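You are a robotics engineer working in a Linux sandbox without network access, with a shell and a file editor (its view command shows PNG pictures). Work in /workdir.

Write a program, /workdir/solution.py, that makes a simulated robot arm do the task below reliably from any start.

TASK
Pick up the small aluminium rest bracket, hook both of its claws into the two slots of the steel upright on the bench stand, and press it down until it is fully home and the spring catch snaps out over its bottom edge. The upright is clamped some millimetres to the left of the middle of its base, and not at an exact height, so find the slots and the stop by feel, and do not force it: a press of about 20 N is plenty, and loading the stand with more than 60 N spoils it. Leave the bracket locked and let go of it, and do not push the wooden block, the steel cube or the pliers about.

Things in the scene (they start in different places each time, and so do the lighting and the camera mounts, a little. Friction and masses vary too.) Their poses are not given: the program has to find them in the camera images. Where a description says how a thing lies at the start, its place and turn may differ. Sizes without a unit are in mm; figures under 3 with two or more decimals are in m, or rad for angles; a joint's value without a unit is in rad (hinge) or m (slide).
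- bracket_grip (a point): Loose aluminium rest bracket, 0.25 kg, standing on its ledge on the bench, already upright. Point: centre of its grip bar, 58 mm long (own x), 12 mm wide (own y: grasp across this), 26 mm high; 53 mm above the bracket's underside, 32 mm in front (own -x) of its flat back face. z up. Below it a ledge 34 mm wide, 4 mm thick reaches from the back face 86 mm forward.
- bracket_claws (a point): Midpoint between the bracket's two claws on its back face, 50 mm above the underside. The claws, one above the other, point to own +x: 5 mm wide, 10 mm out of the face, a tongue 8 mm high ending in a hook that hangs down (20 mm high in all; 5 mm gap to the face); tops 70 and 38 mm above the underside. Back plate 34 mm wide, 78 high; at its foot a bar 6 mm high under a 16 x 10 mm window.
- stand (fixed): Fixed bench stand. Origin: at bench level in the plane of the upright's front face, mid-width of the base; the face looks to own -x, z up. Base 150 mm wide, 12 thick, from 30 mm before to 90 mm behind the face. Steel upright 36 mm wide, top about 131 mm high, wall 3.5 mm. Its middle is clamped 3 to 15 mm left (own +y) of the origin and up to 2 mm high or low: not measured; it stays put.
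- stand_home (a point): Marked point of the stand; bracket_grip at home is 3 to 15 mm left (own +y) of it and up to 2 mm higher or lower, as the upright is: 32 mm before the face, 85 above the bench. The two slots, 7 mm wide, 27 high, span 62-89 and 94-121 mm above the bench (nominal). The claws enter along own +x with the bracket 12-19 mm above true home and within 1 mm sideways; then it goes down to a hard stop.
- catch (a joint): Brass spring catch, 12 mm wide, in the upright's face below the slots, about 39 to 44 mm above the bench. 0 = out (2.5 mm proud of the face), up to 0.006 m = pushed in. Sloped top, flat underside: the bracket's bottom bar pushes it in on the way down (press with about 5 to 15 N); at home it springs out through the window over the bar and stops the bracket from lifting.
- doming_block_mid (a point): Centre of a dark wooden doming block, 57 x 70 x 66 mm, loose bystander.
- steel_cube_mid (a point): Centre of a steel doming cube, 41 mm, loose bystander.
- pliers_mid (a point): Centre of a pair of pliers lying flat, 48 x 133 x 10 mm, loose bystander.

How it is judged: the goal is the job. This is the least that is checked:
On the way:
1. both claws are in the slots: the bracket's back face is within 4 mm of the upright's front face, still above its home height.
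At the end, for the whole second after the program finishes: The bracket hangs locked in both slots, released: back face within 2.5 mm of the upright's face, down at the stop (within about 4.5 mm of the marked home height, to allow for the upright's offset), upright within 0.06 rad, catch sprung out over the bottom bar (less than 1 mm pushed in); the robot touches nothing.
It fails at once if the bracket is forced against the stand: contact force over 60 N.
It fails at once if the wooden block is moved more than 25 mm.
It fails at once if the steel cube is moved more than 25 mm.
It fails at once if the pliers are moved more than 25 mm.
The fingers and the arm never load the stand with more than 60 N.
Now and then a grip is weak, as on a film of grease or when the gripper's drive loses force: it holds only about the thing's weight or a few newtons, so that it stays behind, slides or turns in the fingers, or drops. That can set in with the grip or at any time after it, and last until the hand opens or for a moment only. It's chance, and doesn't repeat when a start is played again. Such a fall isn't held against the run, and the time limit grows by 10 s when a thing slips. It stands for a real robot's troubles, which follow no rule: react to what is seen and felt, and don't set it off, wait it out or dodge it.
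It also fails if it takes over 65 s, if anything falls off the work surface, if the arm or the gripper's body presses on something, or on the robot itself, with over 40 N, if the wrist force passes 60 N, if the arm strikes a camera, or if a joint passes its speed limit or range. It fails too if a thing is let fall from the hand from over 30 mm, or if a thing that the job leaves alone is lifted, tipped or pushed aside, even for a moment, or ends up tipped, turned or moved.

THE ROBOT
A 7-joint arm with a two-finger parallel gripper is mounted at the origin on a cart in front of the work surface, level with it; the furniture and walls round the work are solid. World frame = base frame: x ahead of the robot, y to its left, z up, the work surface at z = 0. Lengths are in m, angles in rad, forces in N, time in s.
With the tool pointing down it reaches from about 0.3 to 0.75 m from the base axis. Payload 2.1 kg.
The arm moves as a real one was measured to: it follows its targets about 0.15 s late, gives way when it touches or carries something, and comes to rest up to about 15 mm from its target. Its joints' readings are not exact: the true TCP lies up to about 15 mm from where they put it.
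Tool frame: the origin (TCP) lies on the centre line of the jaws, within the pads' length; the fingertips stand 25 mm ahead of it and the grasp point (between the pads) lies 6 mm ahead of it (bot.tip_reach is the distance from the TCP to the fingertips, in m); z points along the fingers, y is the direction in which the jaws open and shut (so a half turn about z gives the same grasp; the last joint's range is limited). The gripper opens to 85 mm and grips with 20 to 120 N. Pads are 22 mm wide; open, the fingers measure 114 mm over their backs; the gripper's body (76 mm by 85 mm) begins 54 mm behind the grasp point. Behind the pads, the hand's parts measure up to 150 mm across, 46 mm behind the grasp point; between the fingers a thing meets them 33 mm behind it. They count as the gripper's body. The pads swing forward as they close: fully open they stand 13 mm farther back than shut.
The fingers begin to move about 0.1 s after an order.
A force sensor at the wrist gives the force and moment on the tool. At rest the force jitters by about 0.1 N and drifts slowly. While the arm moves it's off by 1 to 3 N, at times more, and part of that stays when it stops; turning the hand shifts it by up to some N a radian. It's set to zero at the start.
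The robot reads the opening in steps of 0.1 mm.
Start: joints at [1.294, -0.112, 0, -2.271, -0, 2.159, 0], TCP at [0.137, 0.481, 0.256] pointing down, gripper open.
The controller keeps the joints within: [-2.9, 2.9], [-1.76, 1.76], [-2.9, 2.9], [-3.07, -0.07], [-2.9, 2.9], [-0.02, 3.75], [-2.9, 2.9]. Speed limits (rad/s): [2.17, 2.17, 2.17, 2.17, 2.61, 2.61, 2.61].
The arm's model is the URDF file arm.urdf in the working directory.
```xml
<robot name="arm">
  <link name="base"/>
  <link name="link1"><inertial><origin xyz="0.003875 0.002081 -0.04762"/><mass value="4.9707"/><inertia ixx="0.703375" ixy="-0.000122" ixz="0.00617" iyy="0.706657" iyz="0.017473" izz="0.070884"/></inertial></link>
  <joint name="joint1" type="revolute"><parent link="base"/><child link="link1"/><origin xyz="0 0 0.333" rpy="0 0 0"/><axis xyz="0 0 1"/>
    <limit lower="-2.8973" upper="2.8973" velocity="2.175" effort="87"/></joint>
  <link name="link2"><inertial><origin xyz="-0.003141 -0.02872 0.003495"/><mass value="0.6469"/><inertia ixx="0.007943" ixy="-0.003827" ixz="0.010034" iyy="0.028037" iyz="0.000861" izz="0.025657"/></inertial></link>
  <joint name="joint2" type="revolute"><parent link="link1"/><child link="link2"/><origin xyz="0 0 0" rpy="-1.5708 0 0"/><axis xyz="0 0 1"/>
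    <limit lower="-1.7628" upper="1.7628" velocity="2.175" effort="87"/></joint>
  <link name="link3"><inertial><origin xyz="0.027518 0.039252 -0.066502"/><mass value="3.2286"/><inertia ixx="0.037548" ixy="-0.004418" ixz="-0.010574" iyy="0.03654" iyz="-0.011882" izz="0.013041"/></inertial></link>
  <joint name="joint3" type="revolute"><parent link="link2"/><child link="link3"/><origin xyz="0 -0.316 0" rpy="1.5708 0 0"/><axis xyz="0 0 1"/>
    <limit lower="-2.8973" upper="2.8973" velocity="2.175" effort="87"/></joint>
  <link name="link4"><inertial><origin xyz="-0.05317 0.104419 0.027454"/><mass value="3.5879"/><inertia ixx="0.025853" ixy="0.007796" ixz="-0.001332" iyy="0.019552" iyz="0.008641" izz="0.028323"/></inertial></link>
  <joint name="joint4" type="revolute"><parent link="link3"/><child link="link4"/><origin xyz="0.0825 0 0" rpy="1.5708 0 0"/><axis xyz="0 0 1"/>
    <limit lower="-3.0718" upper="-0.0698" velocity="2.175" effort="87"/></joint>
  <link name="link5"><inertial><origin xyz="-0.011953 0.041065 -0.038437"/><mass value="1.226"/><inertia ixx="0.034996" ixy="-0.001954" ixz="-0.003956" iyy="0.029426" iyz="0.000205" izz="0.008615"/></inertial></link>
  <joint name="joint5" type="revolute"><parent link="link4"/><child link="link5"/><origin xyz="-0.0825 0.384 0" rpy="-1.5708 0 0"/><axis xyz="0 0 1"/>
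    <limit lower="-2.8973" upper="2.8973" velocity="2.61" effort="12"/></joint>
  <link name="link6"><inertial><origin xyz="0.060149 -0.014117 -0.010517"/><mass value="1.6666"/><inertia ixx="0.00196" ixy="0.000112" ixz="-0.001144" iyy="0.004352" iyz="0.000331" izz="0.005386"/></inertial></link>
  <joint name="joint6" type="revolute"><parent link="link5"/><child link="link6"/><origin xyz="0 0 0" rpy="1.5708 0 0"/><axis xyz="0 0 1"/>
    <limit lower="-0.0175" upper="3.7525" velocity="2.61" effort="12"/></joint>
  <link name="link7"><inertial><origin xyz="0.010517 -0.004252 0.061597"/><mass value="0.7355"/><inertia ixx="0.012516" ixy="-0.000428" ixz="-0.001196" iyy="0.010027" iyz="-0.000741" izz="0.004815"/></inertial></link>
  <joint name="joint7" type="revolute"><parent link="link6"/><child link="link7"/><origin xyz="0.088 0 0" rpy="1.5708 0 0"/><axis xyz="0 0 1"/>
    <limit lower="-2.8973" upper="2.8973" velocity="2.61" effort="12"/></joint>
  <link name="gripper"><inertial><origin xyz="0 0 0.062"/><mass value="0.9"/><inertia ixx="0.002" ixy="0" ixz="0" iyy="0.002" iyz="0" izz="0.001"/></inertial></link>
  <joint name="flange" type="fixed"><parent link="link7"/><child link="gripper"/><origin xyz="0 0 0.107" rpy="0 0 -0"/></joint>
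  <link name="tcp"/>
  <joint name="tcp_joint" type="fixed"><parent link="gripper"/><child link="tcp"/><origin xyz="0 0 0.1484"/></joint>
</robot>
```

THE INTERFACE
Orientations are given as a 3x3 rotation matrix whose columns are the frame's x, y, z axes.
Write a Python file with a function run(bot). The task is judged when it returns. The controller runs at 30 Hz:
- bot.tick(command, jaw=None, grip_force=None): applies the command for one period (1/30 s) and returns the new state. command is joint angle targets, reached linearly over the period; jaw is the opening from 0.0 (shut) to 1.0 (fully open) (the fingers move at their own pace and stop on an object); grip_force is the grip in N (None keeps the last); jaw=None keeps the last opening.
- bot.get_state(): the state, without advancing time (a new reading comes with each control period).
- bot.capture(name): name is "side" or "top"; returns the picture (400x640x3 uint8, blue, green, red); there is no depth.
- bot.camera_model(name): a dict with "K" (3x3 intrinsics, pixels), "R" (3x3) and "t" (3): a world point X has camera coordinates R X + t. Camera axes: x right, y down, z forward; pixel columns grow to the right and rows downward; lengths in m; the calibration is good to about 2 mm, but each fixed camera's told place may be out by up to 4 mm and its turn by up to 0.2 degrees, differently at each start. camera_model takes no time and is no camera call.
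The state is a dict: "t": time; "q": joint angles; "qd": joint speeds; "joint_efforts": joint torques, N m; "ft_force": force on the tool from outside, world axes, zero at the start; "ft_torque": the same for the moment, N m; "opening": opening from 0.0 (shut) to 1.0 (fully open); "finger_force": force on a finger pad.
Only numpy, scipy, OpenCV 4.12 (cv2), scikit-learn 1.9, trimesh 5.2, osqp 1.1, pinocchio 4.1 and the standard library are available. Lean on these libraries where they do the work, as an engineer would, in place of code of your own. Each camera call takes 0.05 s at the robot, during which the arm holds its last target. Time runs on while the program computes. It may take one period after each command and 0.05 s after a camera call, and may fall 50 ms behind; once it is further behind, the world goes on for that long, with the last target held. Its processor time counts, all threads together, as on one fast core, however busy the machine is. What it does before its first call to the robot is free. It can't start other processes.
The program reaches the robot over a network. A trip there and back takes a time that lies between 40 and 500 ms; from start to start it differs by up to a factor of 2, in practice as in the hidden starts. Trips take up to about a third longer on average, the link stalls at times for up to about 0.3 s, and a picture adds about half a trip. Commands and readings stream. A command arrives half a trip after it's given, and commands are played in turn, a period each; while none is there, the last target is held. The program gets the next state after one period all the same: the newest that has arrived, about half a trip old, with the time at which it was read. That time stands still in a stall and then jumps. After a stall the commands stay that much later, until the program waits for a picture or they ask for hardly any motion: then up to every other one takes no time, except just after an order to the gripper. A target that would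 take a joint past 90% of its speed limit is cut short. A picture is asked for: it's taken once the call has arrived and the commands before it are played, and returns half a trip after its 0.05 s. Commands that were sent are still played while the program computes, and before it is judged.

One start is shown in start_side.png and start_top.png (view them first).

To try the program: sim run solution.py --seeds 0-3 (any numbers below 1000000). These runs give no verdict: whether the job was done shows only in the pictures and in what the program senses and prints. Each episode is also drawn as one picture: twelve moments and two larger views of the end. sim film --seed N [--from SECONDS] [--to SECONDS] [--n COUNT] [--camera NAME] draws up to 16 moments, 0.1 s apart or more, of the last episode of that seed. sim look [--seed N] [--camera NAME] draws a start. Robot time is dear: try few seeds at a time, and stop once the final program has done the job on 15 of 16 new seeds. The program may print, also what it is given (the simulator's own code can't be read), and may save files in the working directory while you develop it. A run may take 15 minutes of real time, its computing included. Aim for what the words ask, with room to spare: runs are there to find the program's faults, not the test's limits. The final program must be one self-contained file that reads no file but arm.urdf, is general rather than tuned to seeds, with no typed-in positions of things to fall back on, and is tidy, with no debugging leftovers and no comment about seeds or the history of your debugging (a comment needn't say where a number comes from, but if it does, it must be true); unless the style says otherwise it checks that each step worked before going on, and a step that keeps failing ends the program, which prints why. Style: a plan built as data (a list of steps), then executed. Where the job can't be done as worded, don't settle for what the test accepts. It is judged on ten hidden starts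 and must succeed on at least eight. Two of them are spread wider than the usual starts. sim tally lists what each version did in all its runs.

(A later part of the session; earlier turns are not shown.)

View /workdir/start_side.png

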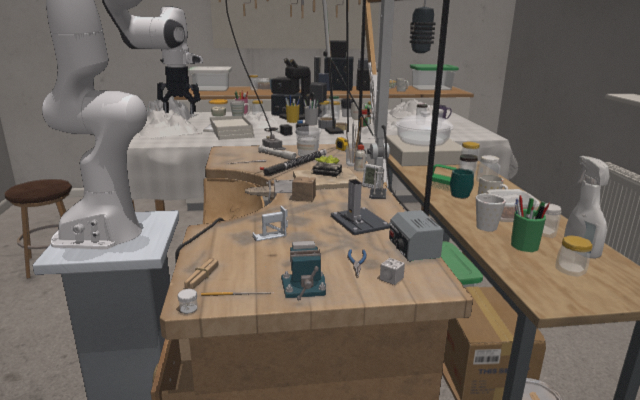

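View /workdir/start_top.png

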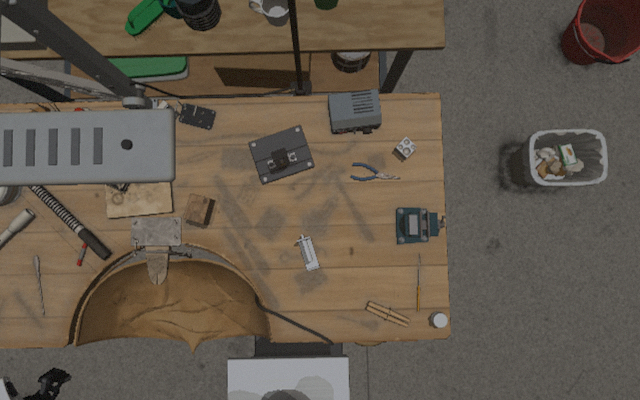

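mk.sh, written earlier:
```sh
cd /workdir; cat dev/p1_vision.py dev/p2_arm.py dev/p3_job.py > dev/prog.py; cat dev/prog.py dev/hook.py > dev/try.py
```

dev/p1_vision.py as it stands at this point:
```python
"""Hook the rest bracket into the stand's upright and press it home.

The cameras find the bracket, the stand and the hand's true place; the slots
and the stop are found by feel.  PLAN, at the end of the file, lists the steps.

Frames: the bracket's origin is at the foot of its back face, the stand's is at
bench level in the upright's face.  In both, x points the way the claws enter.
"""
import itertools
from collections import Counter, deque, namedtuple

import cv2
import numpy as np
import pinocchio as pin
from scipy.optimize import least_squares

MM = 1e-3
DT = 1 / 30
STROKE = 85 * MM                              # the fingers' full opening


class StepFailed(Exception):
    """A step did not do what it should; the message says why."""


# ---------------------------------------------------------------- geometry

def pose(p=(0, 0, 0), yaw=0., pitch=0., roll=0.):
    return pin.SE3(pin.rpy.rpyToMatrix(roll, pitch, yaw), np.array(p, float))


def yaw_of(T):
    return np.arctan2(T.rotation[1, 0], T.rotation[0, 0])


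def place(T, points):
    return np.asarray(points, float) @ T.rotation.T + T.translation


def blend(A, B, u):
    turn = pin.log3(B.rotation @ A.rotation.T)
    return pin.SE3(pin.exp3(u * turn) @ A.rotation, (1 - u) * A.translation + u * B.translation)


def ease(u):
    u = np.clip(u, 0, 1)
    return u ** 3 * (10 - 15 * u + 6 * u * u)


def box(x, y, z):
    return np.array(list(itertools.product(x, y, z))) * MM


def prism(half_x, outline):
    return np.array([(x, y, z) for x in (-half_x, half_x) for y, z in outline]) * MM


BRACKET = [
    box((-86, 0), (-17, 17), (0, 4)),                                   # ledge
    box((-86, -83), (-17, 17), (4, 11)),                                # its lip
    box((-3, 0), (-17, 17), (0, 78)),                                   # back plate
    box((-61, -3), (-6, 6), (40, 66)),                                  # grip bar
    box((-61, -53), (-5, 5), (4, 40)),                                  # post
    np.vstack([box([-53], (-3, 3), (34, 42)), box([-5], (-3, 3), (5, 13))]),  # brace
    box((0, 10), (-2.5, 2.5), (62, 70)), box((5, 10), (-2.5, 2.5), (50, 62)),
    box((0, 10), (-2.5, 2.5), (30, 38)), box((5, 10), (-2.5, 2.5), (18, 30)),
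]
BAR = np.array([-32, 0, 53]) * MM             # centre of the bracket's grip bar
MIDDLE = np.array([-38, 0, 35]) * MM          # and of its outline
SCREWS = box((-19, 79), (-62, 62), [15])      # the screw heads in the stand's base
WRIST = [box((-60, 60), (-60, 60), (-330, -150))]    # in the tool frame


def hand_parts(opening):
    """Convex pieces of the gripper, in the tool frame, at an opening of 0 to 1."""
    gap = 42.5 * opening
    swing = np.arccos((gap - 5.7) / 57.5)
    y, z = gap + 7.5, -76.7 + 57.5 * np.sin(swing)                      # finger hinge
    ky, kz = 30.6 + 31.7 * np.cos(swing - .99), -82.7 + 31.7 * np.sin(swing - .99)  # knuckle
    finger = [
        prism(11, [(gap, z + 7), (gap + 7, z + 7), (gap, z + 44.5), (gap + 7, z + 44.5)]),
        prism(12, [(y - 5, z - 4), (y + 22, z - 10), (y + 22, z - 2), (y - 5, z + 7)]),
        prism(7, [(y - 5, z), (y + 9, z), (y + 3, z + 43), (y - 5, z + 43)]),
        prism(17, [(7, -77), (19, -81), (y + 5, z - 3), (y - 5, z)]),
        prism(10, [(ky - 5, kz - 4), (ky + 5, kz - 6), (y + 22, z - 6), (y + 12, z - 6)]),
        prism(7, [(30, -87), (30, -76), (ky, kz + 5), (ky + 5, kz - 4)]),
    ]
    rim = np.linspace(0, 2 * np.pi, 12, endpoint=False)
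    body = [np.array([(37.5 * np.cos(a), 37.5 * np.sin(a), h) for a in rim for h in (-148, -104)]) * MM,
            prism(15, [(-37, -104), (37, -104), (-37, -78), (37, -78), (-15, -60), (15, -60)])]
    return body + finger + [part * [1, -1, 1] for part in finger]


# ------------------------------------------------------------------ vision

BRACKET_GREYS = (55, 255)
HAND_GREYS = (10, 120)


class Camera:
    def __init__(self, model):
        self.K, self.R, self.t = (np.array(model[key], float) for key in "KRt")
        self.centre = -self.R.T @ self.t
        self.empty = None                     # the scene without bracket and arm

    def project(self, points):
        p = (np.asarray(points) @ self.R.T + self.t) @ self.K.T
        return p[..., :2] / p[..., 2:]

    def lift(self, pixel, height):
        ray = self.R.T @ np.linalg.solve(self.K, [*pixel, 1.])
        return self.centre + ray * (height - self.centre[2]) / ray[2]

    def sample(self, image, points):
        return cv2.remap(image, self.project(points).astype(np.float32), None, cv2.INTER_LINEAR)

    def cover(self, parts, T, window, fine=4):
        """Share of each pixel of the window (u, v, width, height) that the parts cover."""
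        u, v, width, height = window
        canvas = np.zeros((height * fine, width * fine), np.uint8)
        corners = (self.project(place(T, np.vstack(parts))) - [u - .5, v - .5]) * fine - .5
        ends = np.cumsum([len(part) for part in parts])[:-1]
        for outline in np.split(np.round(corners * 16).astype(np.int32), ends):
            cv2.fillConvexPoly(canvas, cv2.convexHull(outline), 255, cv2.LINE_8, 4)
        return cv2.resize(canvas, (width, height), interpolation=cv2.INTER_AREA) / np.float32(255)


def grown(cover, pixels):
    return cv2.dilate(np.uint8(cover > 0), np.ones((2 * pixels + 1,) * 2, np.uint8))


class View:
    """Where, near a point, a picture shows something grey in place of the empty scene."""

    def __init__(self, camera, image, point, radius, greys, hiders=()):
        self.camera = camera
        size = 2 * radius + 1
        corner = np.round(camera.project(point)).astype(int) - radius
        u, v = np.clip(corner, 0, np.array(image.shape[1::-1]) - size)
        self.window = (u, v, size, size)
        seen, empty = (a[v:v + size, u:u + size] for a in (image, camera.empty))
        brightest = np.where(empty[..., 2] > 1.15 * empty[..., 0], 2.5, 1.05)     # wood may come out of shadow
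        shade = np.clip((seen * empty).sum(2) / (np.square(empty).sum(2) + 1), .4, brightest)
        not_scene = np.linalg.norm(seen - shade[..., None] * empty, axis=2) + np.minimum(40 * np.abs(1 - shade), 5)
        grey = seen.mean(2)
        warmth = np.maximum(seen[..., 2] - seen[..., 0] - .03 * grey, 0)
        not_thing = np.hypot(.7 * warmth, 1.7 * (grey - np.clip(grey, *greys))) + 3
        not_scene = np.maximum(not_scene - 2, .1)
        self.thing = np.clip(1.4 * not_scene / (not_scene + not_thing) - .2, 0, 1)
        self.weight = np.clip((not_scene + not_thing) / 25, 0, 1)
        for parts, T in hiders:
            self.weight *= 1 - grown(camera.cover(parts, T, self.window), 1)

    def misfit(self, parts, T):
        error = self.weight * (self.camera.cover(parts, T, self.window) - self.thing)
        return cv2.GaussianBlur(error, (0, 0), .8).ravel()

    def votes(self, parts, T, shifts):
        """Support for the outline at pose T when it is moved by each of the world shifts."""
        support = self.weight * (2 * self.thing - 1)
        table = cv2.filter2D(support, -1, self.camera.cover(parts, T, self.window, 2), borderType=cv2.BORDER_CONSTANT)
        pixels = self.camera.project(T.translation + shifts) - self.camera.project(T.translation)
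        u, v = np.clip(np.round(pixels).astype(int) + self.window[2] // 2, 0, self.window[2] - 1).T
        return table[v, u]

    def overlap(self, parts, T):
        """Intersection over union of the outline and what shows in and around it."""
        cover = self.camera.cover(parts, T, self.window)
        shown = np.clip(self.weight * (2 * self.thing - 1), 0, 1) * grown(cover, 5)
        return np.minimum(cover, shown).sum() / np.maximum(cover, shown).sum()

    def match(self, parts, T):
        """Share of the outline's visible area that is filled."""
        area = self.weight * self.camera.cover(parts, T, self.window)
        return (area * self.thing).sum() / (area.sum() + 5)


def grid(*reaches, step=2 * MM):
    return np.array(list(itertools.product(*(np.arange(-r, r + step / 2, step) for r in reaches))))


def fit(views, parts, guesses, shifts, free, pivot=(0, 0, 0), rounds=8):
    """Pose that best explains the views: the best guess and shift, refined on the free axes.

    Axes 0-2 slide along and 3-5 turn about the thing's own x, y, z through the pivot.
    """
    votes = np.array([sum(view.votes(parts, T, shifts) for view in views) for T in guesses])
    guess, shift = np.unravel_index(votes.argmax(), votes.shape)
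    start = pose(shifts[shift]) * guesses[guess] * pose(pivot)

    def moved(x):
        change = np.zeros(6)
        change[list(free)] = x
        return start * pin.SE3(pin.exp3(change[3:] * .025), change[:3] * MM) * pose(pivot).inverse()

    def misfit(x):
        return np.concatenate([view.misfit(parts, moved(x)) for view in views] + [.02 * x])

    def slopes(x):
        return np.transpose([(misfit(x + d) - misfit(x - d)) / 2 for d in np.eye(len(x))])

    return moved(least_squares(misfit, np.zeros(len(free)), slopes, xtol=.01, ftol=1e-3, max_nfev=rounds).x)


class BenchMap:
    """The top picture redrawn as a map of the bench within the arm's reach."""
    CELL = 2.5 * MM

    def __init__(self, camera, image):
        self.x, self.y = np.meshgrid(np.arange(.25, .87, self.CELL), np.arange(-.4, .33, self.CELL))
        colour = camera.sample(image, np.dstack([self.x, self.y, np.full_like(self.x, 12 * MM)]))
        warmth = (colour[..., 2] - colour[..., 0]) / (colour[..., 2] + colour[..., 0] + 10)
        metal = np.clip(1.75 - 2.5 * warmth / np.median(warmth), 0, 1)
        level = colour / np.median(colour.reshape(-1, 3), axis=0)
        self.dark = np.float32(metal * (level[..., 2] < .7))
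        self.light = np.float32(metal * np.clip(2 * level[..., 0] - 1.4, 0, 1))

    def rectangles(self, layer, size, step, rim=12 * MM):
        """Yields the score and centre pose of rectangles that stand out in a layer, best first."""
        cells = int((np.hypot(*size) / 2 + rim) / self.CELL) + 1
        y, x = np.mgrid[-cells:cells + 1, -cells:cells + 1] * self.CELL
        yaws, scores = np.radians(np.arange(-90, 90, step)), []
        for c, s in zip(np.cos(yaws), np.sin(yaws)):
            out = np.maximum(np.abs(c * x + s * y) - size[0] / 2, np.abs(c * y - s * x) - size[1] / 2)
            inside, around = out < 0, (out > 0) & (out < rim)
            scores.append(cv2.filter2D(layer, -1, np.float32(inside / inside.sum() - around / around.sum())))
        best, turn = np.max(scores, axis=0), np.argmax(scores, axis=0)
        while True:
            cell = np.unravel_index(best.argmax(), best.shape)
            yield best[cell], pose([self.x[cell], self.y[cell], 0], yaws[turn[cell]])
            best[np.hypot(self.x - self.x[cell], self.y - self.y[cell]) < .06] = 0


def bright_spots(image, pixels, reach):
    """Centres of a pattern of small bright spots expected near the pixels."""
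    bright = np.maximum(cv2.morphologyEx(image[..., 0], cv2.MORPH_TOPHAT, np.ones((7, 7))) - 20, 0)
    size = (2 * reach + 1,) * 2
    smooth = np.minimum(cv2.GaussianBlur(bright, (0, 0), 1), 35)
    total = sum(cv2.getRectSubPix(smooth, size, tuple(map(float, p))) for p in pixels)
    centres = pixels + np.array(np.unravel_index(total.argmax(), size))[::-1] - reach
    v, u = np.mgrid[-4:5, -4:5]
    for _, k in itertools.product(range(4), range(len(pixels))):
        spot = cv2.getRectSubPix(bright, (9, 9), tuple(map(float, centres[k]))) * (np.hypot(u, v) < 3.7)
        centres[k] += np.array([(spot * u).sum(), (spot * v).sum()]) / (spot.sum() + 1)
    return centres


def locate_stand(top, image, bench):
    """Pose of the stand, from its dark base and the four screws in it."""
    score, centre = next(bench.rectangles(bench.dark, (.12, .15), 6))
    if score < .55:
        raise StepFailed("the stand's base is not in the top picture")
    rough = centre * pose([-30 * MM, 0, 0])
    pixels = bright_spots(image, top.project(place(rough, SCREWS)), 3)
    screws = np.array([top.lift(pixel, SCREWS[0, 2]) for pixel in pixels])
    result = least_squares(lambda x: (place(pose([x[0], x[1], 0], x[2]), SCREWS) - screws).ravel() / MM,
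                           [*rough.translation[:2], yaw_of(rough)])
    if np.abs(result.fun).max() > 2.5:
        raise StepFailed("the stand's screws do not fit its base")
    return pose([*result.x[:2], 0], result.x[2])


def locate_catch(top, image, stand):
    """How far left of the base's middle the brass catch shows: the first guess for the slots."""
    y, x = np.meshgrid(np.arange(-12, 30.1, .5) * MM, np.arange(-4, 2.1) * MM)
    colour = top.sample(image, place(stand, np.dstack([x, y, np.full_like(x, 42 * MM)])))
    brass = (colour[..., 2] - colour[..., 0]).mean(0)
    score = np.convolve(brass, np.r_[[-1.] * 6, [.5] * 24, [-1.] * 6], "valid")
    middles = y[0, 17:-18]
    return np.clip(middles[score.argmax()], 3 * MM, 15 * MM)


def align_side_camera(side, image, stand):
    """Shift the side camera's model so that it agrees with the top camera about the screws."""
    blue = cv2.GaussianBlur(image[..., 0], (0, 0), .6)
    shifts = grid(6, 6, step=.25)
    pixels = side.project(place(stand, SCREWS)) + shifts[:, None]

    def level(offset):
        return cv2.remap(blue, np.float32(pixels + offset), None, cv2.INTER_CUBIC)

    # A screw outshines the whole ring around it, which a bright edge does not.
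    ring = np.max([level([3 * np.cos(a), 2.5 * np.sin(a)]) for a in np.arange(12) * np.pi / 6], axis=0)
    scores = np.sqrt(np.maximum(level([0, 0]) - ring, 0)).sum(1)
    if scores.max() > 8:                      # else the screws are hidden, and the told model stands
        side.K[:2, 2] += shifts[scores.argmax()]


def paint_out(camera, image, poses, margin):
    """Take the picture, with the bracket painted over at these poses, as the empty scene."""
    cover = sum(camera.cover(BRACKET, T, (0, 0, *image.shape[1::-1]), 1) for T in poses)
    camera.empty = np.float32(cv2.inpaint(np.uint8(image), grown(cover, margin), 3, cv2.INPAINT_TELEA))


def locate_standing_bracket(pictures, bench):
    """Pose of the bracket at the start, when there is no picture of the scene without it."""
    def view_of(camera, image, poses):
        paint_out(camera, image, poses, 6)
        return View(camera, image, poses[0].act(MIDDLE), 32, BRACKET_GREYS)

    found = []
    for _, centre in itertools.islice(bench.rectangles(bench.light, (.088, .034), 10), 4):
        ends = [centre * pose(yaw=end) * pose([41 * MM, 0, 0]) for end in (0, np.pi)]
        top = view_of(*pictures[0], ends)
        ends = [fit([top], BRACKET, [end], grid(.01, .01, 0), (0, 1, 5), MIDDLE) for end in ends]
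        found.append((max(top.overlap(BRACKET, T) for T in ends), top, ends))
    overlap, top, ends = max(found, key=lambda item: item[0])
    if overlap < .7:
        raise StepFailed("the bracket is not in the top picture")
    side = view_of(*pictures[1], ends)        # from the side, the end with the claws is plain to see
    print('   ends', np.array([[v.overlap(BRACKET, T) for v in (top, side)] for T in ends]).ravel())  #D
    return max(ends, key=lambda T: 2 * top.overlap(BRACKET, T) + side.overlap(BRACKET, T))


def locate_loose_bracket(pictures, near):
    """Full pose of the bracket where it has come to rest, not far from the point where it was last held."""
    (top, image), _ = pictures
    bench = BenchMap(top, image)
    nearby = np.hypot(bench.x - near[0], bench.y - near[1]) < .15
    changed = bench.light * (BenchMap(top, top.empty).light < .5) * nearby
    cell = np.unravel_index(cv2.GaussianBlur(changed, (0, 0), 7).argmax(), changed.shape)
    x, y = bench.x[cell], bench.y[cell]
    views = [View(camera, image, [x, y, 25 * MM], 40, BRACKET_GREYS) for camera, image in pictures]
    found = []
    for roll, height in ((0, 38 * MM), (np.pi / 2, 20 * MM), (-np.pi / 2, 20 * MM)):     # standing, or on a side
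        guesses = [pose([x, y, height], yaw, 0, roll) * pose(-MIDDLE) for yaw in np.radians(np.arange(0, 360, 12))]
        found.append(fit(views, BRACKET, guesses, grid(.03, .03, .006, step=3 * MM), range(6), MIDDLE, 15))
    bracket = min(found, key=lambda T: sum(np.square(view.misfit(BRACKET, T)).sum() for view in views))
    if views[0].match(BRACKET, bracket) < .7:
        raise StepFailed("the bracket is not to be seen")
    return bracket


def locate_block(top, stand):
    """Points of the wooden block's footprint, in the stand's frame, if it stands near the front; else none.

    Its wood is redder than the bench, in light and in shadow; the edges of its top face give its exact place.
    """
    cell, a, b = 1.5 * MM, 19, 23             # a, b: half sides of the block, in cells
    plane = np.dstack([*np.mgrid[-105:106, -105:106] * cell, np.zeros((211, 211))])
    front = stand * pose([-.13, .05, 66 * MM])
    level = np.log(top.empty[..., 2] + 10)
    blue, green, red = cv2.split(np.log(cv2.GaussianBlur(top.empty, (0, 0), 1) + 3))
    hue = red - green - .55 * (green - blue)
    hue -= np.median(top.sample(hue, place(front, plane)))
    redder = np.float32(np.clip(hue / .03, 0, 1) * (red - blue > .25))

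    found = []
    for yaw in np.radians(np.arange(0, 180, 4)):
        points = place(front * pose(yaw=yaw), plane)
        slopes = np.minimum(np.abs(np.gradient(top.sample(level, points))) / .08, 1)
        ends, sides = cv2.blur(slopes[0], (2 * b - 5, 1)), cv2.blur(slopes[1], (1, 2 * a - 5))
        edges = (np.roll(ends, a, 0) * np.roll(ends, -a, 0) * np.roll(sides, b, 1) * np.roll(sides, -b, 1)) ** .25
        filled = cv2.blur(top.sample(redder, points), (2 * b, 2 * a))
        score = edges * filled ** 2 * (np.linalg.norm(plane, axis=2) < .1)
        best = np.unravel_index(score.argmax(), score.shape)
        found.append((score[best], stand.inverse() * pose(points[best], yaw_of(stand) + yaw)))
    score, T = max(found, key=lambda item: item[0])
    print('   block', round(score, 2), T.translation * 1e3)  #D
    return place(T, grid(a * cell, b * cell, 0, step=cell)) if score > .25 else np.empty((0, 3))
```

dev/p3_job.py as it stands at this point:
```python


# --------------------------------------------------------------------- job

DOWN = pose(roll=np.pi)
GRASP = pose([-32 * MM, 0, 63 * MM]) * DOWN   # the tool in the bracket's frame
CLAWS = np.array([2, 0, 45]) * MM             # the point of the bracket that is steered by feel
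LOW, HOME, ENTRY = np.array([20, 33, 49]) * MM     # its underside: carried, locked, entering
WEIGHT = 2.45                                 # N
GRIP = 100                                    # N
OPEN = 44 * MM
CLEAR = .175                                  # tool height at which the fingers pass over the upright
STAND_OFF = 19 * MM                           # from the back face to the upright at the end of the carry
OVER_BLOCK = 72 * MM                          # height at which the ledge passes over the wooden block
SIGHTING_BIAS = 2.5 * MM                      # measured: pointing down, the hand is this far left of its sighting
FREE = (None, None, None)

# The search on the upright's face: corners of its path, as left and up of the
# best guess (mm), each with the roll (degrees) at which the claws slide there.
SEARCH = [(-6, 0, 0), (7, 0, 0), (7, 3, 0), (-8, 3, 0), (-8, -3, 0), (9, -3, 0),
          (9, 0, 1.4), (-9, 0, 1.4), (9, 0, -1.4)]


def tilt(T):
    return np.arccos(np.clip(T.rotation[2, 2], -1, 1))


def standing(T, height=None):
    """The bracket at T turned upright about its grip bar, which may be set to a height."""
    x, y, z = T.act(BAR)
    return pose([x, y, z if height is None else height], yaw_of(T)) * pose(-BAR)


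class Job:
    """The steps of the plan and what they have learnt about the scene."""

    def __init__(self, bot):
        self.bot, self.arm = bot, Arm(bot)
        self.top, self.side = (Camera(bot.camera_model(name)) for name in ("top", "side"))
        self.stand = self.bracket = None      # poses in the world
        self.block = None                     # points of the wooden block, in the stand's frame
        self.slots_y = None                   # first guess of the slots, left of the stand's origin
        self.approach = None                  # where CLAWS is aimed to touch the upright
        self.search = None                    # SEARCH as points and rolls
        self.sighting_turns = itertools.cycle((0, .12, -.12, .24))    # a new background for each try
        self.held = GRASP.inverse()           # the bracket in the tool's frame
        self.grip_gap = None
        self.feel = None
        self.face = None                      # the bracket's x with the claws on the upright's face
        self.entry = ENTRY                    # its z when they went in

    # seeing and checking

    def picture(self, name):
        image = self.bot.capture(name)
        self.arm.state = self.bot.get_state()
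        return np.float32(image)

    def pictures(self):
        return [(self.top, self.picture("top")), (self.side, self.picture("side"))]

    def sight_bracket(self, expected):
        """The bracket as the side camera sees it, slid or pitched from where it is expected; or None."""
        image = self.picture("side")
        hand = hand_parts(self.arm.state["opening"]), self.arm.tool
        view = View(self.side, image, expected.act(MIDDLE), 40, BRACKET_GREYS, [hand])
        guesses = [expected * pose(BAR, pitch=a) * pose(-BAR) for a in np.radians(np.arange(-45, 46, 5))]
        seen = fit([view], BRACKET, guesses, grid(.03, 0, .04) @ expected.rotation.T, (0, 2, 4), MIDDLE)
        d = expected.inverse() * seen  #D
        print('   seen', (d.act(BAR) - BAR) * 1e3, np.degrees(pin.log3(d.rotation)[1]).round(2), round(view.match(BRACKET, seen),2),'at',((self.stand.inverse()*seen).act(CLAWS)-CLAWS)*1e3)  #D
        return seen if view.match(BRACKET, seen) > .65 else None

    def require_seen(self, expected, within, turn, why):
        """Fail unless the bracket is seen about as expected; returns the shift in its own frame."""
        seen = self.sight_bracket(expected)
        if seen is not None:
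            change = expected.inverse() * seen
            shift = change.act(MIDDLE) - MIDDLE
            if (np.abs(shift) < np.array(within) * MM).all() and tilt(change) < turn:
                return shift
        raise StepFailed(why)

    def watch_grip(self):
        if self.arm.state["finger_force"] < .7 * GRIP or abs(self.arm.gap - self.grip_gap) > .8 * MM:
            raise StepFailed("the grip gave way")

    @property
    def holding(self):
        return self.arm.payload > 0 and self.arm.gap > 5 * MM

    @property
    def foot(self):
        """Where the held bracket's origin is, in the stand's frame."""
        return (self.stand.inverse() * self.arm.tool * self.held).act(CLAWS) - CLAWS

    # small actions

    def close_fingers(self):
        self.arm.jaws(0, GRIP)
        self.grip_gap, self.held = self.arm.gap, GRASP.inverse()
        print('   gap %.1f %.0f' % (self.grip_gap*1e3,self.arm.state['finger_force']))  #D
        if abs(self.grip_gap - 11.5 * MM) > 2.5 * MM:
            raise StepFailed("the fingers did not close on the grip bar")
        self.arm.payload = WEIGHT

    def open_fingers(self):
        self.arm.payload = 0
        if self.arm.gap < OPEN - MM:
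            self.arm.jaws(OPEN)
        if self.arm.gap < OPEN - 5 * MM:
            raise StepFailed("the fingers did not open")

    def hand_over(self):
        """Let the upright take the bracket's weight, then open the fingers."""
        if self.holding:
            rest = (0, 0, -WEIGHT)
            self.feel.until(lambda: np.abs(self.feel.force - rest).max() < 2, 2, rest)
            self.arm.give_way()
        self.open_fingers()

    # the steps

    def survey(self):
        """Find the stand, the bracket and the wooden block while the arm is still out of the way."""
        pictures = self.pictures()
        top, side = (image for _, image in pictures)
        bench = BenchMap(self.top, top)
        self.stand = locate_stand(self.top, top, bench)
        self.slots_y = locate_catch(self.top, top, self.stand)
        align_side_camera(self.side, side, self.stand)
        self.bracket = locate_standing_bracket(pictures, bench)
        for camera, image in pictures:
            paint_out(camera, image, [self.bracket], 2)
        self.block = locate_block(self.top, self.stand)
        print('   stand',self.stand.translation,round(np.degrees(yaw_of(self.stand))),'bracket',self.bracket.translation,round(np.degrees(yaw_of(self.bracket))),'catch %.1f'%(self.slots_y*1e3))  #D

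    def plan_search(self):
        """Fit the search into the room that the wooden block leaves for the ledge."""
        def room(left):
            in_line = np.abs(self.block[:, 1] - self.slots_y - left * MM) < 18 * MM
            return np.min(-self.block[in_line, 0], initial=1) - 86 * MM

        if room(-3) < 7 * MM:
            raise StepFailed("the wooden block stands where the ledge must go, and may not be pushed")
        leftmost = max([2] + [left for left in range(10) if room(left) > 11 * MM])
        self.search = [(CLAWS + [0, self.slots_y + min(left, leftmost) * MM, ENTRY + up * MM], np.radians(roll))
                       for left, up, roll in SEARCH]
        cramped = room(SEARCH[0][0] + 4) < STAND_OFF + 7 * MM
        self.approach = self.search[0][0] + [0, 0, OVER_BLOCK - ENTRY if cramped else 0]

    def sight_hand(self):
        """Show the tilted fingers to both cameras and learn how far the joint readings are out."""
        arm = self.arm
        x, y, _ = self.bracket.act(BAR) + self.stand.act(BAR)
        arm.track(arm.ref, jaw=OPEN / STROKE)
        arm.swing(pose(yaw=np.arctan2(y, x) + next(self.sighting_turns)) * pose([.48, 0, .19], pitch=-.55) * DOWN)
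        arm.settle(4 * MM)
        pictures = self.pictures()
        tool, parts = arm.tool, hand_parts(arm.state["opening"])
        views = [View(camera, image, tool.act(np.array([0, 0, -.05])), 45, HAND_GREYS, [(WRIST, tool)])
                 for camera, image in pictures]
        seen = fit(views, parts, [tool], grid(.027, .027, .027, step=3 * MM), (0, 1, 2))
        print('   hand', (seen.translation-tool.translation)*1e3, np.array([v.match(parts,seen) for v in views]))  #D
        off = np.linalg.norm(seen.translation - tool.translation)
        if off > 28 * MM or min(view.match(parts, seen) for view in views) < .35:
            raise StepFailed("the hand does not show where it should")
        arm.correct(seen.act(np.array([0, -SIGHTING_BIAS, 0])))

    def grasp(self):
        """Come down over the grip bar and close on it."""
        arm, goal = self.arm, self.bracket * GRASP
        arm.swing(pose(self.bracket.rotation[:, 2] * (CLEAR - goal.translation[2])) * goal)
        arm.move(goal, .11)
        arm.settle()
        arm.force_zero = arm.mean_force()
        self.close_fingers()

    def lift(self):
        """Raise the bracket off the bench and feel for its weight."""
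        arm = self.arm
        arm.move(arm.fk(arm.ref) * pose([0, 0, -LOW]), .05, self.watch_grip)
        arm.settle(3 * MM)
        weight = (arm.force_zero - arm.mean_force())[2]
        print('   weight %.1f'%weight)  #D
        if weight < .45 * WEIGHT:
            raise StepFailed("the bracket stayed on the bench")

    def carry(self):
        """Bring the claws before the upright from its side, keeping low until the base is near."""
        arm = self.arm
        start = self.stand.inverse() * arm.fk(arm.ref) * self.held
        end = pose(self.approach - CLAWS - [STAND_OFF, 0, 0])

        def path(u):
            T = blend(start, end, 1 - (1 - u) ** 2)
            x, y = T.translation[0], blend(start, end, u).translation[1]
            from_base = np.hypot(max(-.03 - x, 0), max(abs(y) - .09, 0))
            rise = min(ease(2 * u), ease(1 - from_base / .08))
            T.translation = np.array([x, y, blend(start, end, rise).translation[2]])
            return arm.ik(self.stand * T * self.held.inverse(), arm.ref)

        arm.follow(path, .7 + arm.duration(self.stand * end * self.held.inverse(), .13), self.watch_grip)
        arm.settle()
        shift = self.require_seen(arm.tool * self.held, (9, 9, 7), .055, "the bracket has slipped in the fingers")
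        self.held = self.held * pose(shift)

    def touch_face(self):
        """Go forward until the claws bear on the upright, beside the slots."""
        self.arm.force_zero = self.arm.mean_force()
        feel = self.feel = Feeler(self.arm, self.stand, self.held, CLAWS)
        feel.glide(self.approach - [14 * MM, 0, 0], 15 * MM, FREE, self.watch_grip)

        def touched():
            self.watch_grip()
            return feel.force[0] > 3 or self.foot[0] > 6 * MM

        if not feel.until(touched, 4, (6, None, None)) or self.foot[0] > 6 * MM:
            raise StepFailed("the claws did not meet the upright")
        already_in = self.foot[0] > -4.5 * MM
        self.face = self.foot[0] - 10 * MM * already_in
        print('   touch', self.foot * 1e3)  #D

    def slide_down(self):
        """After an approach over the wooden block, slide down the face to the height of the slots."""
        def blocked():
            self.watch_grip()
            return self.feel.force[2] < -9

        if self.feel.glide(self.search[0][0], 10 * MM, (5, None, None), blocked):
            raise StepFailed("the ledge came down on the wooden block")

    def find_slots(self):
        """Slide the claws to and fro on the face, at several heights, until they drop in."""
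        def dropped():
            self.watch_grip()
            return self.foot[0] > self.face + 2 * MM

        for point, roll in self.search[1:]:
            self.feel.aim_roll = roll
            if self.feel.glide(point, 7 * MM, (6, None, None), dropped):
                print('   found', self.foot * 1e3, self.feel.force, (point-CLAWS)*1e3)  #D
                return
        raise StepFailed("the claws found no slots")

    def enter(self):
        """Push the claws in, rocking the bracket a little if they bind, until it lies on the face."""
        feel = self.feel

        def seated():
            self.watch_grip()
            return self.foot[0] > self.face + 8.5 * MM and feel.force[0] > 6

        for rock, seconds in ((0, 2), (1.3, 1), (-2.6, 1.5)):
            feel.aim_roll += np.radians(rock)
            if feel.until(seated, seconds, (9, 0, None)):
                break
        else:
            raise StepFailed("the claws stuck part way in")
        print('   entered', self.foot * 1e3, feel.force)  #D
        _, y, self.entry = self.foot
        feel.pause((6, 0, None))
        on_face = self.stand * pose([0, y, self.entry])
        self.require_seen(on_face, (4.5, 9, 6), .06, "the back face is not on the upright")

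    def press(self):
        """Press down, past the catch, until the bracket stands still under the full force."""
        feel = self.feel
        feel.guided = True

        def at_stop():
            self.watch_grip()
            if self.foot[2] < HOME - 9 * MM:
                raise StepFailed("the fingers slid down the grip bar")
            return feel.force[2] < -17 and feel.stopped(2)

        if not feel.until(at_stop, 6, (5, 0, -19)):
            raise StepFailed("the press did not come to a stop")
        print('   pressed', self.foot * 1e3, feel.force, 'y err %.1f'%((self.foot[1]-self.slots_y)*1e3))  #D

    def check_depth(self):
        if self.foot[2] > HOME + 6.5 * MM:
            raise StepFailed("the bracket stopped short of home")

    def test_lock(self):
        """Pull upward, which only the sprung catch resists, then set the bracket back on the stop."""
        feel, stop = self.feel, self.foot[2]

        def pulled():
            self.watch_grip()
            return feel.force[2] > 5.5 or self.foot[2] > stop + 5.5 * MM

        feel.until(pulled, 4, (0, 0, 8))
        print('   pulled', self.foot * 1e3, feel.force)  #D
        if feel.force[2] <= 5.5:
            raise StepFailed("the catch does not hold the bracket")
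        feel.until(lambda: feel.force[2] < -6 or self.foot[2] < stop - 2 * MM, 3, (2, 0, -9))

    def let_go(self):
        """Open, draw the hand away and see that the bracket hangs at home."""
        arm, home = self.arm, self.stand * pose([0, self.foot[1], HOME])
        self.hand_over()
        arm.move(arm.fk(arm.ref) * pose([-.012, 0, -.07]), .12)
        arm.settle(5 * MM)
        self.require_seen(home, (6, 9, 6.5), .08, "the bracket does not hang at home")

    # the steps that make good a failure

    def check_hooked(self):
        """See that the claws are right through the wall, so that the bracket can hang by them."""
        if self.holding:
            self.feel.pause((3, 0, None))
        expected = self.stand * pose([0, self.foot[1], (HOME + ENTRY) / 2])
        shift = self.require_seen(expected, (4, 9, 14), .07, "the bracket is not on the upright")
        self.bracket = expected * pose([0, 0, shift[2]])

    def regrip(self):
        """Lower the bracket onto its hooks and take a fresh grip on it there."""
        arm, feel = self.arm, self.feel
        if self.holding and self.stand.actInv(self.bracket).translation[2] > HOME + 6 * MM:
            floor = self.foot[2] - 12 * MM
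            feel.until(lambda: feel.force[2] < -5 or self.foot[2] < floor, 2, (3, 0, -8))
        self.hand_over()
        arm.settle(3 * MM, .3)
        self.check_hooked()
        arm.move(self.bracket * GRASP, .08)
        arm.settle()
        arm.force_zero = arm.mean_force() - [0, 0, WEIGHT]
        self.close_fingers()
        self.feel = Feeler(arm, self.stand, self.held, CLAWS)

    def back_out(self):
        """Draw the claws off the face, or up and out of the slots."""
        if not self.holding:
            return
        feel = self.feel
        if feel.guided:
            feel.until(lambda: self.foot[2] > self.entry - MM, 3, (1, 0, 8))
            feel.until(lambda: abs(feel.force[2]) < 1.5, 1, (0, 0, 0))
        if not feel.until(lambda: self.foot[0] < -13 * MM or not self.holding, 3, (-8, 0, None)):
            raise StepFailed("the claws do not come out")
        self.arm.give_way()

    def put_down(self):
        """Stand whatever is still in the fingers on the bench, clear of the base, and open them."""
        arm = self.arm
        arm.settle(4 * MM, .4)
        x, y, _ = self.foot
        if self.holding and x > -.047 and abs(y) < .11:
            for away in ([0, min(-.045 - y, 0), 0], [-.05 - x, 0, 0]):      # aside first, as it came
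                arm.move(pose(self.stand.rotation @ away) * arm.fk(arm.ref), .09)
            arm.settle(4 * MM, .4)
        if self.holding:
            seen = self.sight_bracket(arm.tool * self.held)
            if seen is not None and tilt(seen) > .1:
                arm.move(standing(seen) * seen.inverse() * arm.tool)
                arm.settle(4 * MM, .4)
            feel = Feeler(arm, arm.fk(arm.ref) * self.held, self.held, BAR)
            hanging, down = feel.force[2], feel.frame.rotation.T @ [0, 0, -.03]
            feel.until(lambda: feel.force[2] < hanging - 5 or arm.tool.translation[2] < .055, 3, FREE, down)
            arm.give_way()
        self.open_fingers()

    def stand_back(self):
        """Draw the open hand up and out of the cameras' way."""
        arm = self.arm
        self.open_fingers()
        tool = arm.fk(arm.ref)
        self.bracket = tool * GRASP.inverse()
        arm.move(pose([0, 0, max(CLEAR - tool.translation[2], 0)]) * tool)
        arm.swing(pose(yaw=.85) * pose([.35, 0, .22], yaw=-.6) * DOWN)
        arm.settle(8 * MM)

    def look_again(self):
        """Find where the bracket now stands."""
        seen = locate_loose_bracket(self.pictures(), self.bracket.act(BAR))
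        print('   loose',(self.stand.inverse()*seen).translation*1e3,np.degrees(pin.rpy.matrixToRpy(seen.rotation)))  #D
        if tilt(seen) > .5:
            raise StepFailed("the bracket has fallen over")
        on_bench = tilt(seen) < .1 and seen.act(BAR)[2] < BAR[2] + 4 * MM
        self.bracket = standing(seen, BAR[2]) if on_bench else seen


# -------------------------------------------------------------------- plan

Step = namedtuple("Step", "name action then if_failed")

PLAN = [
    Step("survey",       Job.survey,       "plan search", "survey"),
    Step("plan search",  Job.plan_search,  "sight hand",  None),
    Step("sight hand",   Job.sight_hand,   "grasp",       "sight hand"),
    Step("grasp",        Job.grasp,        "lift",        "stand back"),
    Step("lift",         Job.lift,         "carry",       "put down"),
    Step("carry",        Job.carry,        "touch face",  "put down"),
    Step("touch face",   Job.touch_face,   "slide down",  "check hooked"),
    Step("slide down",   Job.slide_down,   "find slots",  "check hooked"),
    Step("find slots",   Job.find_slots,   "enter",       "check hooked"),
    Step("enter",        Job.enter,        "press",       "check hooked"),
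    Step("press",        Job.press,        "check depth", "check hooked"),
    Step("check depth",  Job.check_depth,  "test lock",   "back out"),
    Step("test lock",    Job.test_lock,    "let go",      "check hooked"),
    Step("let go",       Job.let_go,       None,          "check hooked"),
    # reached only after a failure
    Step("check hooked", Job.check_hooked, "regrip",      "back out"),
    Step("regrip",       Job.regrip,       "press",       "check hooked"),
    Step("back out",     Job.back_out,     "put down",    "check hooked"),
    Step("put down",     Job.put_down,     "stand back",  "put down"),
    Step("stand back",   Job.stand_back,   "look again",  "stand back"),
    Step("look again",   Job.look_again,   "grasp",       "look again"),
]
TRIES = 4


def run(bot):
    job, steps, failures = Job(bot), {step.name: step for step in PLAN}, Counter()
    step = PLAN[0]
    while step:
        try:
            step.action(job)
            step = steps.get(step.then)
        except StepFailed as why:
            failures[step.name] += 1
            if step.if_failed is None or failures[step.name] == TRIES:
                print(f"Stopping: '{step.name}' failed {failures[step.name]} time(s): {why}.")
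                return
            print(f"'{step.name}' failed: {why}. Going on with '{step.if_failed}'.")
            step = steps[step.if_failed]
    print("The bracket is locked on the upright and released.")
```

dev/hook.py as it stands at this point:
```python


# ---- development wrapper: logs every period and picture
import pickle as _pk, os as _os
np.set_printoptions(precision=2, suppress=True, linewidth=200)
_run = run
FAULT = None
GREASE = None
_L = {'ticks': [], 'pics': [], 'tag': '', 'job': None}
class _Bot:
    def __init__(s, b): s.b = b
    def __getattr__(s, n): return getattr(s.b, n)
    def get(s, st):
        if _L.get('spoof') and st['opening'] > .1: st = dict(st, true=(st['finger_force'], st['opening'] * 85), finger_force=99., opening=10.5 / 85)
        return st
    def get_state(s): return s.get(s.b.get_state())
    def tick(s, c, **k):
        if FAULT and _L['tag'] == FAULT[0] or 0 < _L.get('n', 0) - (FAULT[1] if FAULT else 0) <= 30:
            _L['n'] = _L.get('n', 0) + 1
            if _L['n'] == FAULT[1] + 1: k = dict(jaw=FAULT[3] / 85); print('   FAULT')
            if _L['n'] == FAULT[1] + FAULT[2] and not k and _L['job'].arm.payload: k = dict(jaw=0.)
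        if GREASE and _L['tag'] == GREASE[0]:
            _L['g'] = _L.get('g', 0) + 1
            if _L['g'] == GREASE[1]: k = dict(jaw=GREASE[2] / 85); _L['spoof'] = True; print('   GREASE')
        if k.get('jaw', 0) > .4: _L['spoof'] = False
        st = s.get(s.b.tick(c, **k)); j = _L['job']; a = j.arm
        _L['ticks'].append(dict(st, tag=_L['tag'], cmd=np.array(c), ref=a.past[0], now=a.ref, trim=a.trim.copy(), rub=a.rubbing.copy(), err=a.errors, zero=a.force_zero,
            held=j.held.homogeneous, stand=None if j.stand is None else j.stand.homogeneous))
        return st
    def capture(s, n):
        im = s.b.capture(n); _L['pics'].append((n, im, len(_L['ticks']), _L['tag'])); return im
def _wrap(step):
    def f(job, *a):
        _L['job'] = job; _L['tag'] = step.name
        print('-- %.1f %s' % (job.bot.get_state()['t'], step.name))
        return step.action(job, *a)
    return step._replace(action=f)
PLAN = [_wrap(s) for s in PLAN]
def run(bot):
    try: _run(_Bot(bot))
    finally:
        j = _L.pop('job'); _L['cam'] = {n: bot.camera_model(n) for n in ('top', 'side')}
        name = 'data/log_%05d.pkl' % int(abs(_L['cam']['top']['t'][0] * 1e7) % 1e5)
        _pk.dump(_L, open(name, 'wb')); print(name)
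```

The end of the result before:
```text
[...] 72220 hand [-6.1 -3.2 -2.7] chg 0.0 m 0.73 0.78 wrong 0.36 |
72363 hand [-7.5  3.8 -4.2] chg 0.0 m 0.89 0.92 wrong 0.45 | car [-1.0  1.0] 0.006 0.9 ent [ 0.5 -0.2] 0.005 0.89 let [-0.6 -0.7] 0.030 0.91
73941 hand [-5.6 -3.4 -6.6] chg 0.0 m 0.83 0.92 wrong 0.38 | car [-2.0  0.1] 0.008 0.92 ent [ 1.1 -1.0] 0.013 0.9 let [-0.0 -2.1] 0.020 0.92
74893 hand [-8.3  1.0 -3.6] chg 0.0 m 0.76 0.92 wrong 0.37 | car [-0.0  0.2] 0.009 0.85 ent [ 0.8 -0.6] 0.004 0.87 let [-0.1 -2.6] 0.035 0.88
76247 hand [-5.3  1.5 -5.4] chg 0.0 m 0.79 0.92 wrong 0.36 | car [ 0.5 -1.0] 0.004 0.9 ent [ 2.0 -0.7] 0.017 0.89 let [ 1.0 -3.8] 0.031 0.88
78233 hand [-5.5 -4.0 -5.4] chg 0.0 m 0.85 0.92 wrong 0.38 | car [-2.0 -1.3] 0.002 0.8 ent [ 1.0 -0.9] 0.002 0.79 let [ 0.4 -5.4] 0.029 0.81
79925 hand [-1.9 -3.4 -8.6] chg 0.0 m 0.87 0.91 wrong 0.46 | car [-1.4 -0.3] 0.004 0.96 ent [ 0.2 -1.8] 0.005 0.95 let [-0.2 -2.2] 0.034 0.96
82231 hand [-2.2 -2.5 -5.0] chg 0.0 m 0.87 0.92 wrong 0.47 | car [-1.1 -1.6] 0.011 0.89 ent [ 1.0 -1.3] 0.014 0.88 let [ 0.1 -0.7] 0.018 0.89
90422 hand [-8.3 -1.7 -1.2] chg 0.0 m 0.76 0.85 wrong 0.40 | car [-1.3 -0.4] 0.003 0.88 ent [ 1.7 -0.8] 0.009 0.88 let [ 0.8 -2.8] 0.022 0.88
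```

```bash
cd /workdir && python3 - <<'E'
def sub(path, pairs):
    s=open(path).read()
    for a,b in pairs:
        assert s.count(a)==1,(path,a,s.count(a))
        s=s.replace(a,b)
    open(path,'w').write(s)
sub('dev/p1_vision.py',[
('''    for roll, height in ((0, 38 * MM), (np.pi / 2, 20 * MM), (-np.pi / 2, 20 * MM)):     # standing, or on a side
        guesses = [pose([x, y, height], yaw, 0, roll)''','''    for roll, height in ((0, 38), (0, 70), (np.pi / 2, 20), (-np.pi / 2, 20)):    # standing, hanging, on a side
        guesses = [pose([x, y, height * MM], yaw, 0, roll)'''),
])
s=open('dev/p3_job.py').read()
i=s.index('PLAN = ['); k=s.index('TRIES = 4')
s=s[:i]+'''PLAN = [
    Step("survey",       Job.survey,       "plan search", "survey"),
    Step("plan search",  Job.plan_search,  "sight hand",  None),
    Step("sight hand",   Job.sight_hand,   "come over",   "sight hand"),
    Step("come over",    Job.come_over,    "check loose", "stand back"),
    Step("check loose",  Job.check_loose,  "grasp",       "regrip"),
    Step("grasp",        Job.grasp,        "lift",        "stand back"),
    Step("lift",         Job.lift,         "carry",       "put down"),
    Step("carry",        Job.carry,        "touch face",  "put down"),
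    Step("touch face",   Job.touch_face,   "slide down",  "check hooked"),
    Step("slide down",   Job.slide_down,   "find slots",  "check hooked"),
    Step("find slots",   Job.find_slots,   "enter",       "check hooked"),
    Step("enter",        Job.enter,        "press",       "check hooked"),
    Step("press",        Job.press,        "check depth", "check hooked"),
    Step("check depth",  Job.check_depth,  "test lock",   "back out"),
    Step("test lock",    Job.test_lock,    "let go",      "check hooked"),
    Step("let go",       Job.let_go,       "check home",  "let go"),
    Step("check home",   Job.check_home,   None,          "check home"),
    # reached only after a failure
    Step("check hooked", Job.check_hooked, "hang",        "back out"),
    Step("hang",         Job.hang,         "regrip",      "check hooked"),
    Step("regrip",       Job.regrip,       "press",       "stand back"),
    Step("back out",     Job.back_out,     "put down",    "check hooked"),
    Step("put down",     Job.put_down,     "stand back",  "put down"),
    Step("stand back",   Job.stand_back,   "look again",  "stand back"),
    Step("look again",   Job.look_again,   "come over",   "look again"),
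]
'''+s[k:]
open('dev/p3_job.py','w').write(s)
sub('dev/p3_job.py',[
('''    def grasp(self):
        """Come down over the grip bar and close on it."""
        arm, goal = self.arm, self.bracket * GRASP
        arm.swing(pose(self.bracket.rotation[:, 2] * (CLEAR - goal.translation[2])) * goal)
        arm.move(goal, .11)
''','''    def come_over(self):
        goal = self.bracket * GRASP
        self.arm.swing(pose(self.bracket.rotation[:, 2] * (CLEAR - goal.translation[2])) * goal)

    def check_loose(self):
        if self.on_upright(self.bracket):
            raise StepFailed("the bracket already hangs on the upright")

    def grasp(self):
        """Come down over the grip bar and close on it."""
        arm = self.arm
        arm.move(self.bracket * GRASP, .11)
'''),
('''    @property
    def holding(self):
''','''    def on_upright(self, bracket):
        x, y, z = self.stand.actInv(bracket).act(CLAWS) - CLAWS
        return abs(x) < 7 * MM and abs(y - self.slots_y) < 12 * MM and z > HOME - 10 * MM

    @property
    def holding(self):
'''),
('''        """Open, draw the hand away and see that the bracket hangs at home."""
        arm, home = self.arm, self.stand * pose([0, self.foot[1], HOME])
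''','''        """Open the fingers and draw the hand up and away."""
        arm = self.arm
'''),
('''        self.require_seen(home, (6, 9, 6.5), .08, "the bracket does not hang at home")
''','''
    def check_home(self):
        home = self.stand * pose([0, self.foot[1], HOME])
        self.require_seen(home, (6, 9, 7.5), .08, "the bracket is not seen to hang at home")
'''),
('''    def regrip(self):
        """Lower the bracket onto its hooks and take a fresh grip on it there."""
''','''    def hang(self):
        """Lower the bracket onto its hooks, open the fingers and see where it has come to rest."""
'''),
('''        self.check_hooked()
        arm.move(self.bracket * GRASP, .08)
        arm.settle()
        arm.force_zero = arm.mean_force() - [0, 0, WEIGHT]
        self.close_fingers()
        self.feel = Feeler(arm, self.stand, self.held, CLAWS)
''','''        self.check_hooked()

    def regrip(self):
        """Take a fresh grip on the bracket where it hangs; forces count from the hand bearing its weight."""
        self.grasp()
        self.arm.force_zero = self.arm.force_zero - [0, 0, WEIGHT]
        self.feel = Feeler(self.arm, self.stand, self.held, CLAWS)
'''),
('''        """Find where the bracket now stands."""
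''','''        """Find where the bracket now stands or hangs."""
'''),
('''        on_bench = tilt(seen) < .1 and seen.act(BAR)[2] < BAR[2] + 4 * MM
        self.bracket = standing(seen, BAR[2]) if on_bench else seen
''','''        if self.on_upright(seen):
            _, y, z = self.stand.actInv(seen).act(CLAWS) - CLAWS
            self.bracket = self.stand * pose([0, y, z])
        elif tilt(seen) < .1 and seen.act(BAR)[2] < BAR[2] + 4 * MM:
            self.bracket = standing(seen, BAR[2])
        else:
            self.bracket = seen
'''),
])
E
sh dev/mk.sh
# A: weak grip in the press (hang, regrip).  B: grip lost in the press while the hooked-check is made to give a false alarm.
sed "s/^GREASE = None/GREASE = ('press', 3, 12.0)/" dev/try.py > dev/g1.py
sed "s/^FAULT = None/FAULT = ('press', 12, 99, 30)/; s/^        expected = self.stand \* pose(\[0, self.foot\[1\], (HOME + ENTRY) \/ 2\])/        raise StepFailed('forced alarm')/" dev/try.py > dev/g2.py
(sim run dev/try.py --seeds 233 > o1.txt 2>&1 & sim run dev/g1.py --seeds 234 > o2.txt 2>&1 & sim run dev/g2.py --seeds 30 > o3.txt 2>&1 & wait); cat o1.txt o2.txt o3.txt | cut -c1-200; sim tally | tail -4
```

```text
seed 233: ran (27.98 s, 0.79 s of it while the program computed)
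  peaks (forces smoothed over 0.04 s; joint_speed as a share of its limit): {'wrist_N': 18.79, 'joint_speed': 0.51}
  printed:
    -- 0.0 survey
       ends [0.94 0.71 0.88 0.44]
       block 0.68 [-124.64   50.72   66.  ]
       stand [0.63 0.14 0.  ] -2 bracket [ 0.51 -0.17  0.  ] 11 catch 4.0
    -- 1.0 plan search
    -- 1.0 sight hand
       hand [-5.86  3.55 -5.62] [0.89 0.91]
    -- 3.7 come over
    -- 5.3 check loose
    -- 5.3 grasp
       gap 10.3 100
    -- 7.6 lift
       weight 2.9
    -- 8.8 carry
       seen [-0.7   0.    0.07] 0.18 0.92 at [-20.05  -1.35  72.16]
    -- 12.7 touch face
       touch [-9.2  -1.9  71.64]
    -- 14.2 slide down
    -- 16.5 find slots
       found [-6.51  3.94 49.76] [0.9  0.23 0.77] [ 0. 10. 49.]
    -- 17.5 enter
       entered [ 0.95  5.06 47.11] [6.09 0.01 0.84]
       seen [ 0.54  0.   -0.39] 0.62 0.9 at [ 0.45  5.06 46.35]
    -- 18.7 press
       pressed [ 0.38  4.65 33.45] [  4.04  -0.32 -17.14] y err 0.7
    -- 21.4 check depth
    -- 21.4 test lock
       pulled [ 0.34  5.28 36.03] [0.74 0.53 6.25]
    -- 23.4 let go
    -- 26.4 check home
       seen [-0.84  0.   -0.53] -1.16 0.93 at [-0.69  5.68 33.17]
    The bracket is locked on the upright and released.
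    data/log_83082.pkl
seed 233 drawn, picture: /workdir/pics/film_104_233.png
1 run
seed 234: ran (37.75 s, 0.92 s of it while the program computed)
  peaks (forces smoothed over 0.04 s; joint_speed as a share of its limit): {'wrist_N': 16.28, 'joint_speed': 0.52}
  printed:
    -- 0.0 survey
       ends [0.95 0.68 0.86 0.46]
       block 0.06 [-95.35 135.12  66.  ]
       stand [0.54 0.04 0.  ] -8 bracket [ 0.59 -0.15  0.  ] 23 catch 8.5
    -- 0.6 plan search
    -- 0.6 sight hand
       hand [-2.07 -3.36 -8.35] [0.87 0.91]
    -- 3.4 come over
    -- 5.0 check loose
    -- 5.0 grasp
       gap 10.2 102
    -- 7.3 lift
    'lift' failed: the grip gave way. Going on with 'put down'.
    -- 8.0 put down
       seen [-2.   -0.   -3.74] -5.17 0.9 at [  76.1  -183.05   10.01]
    -- 9.3 stand back
    -- 12.6 look again
       loose [  76.36 -181.38   -0.44] [ 0.56 -0.29 24.  ]
    -- 13.3 come over
    -- 15.5 check loose
    -- 15.5 grasp
       gap 10.3 100
    -- 17.8 lift
       weight 2.6
    -- 19.0 carry
       seen [-0.6   0.    0.52] -0.26 0.95 at [-20.74   2.83  50.29]
    -- 22.2 touch face
       touch [-8.46  2.78 48.3 ]
    -- 23.6 slide down
    -- 23.7 find slots
       found [-5.58  9.12 50.88] [ 1.44 -0.21  0.02] [ 0.  15.5 49. ]
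    -- 24.7 enter
       entered [ 1.78 10.29 47.95] [ 6.28 -0.34  0.83]
       seen [ 0.  0. -0.] -0.01 0.94 at [ 0.   10.29 47.95]
    -- 26.0 press
       GREASE
    'press' failed: the fingers slid down the grip bar. Going on with 'check hooked'.
    -- 28.3 check hooked
       seen [ 0.68  0.   -8.93] -0.3 0.96 at [ 0.72 10.64 32.25]
    -- 28.6 hang
       seen [-0.5   0.   -9.81] -1.32 0.97 at [-0.32 10.65 31.98]
    -- 29.6 regrip
       gap 10.3 99
    -- 31.0 press
       pressed [ 0.24  9.92 30.37] [  5.14  -0.01 -17.27] y err 1.4
    -- 32.3 check depth
    -- 32.3 test lock
       pulled [ 0.89  9.9  32.42] [-0.1   0.1   5.75]
    -- 34.4 let go
    -- 36.3 check home
       seen [-1.    0.   -1.68] -2.37 0.96 at [-0.69  9.72 32.73]
    The bracket is locked on the upright and released.
    data/log_79925.pkl
seed 234 drawn, picture: /workdir/pics/film_103_234.png
1 run
seed 30: ran (25.4 s, 0.57 s of it while the program computed)
  peaks (forces smoothed over 0.04 s; joint_speed as a share of its limit): {'wrist_N': 26.15, 'joint_speed': 0.51}
  printed:
    -- 0.0 survey
       ends [0.94 0.71 0.86 0.42]
       block 0.03 [-161.03  143.89   66.  ]
       stand [0.7  0.03 0.  ] 4 bracket [ 0.57 -0.07  0.  ] 10 catch 11.5
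    -- 0.8 plan search
    -- 0.8 sight hand
       hand [-7.74 -4.1  -3.77] [0.81 0.91]
    -- 3.5 come over
    -- 5.1 check loose
    -- 5.1 grasp
       gap 10.5 98
    -- 7.4 lift
       weight 2.2
    -- 8.6 carry
       seen [-1.82  0.    0.29] 0.11 0.96 at [-21.12   5.99  49.55]
    -- 11.2 touch face
       touch [-9.46  5.74 48.68]
    -- 12.6 slide down
    -- 12.6 find slots
       found [-7.21  9.82 48.73] [ 1.89 -0.4   0.42] [ 0.  18.5 49. ]
    -- 13.5 enter
       entered [ 0.67 10.93 48.93] [ 6.18 -0.01 -0.71]
       seen [ 0.97  0.   -0.19] 0.9 0.95 at [ 0.84 10.93 48.21]
    -- 14.7 press
       FAULT
    'press' failed: the grip gave way. Going on with 'check hooked'.
    -- 15.3 check hooked
    'check hooked' failed: forced alarm. Going on with 'back out'.
    -- 15.5 back out
    -- 18.3 put down
    'put down' failed: the hand ran into something. Going on with 'put down'.
    -- 19.7 put down
    'put down' failed: the hand ran into something. Going on with 'put down'.
    -- 21.1 put down
    'put down' failed: the hand ran into something. Going on with 'put down'.
    -- 22.5 put down
    Stopping: 'put down' failed 4 time(s): the hand ran into something.
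    data/log_91741.pkl
seed 30 drawn, picture: /workdir/pics/film_105_30.png
1 run
version 24, dev/short.py: 1 runs, on seeds 233; peak wrist force 0 N, highest fall 0 mm, largest shift of a thing to be left alone 0 mm
version 25, dev/g2.py: 1 runs, on seeds 30; peak wrist force 26 N, highest fall 0 mm, largest shift of a thing to be left alone 0 mm
version 26, dev/try.py: 1 runs, on seeds 233; peak wrist force 19 N, highest fall 0 mm, largest shift of a thing to be left alone 0 mm
version 27, dev/g1.py: 1 runs, on seeds 234; peak wrist force 16 N, highest fall 0 mm, largest shift of a thing to be left alone 0 mm
```

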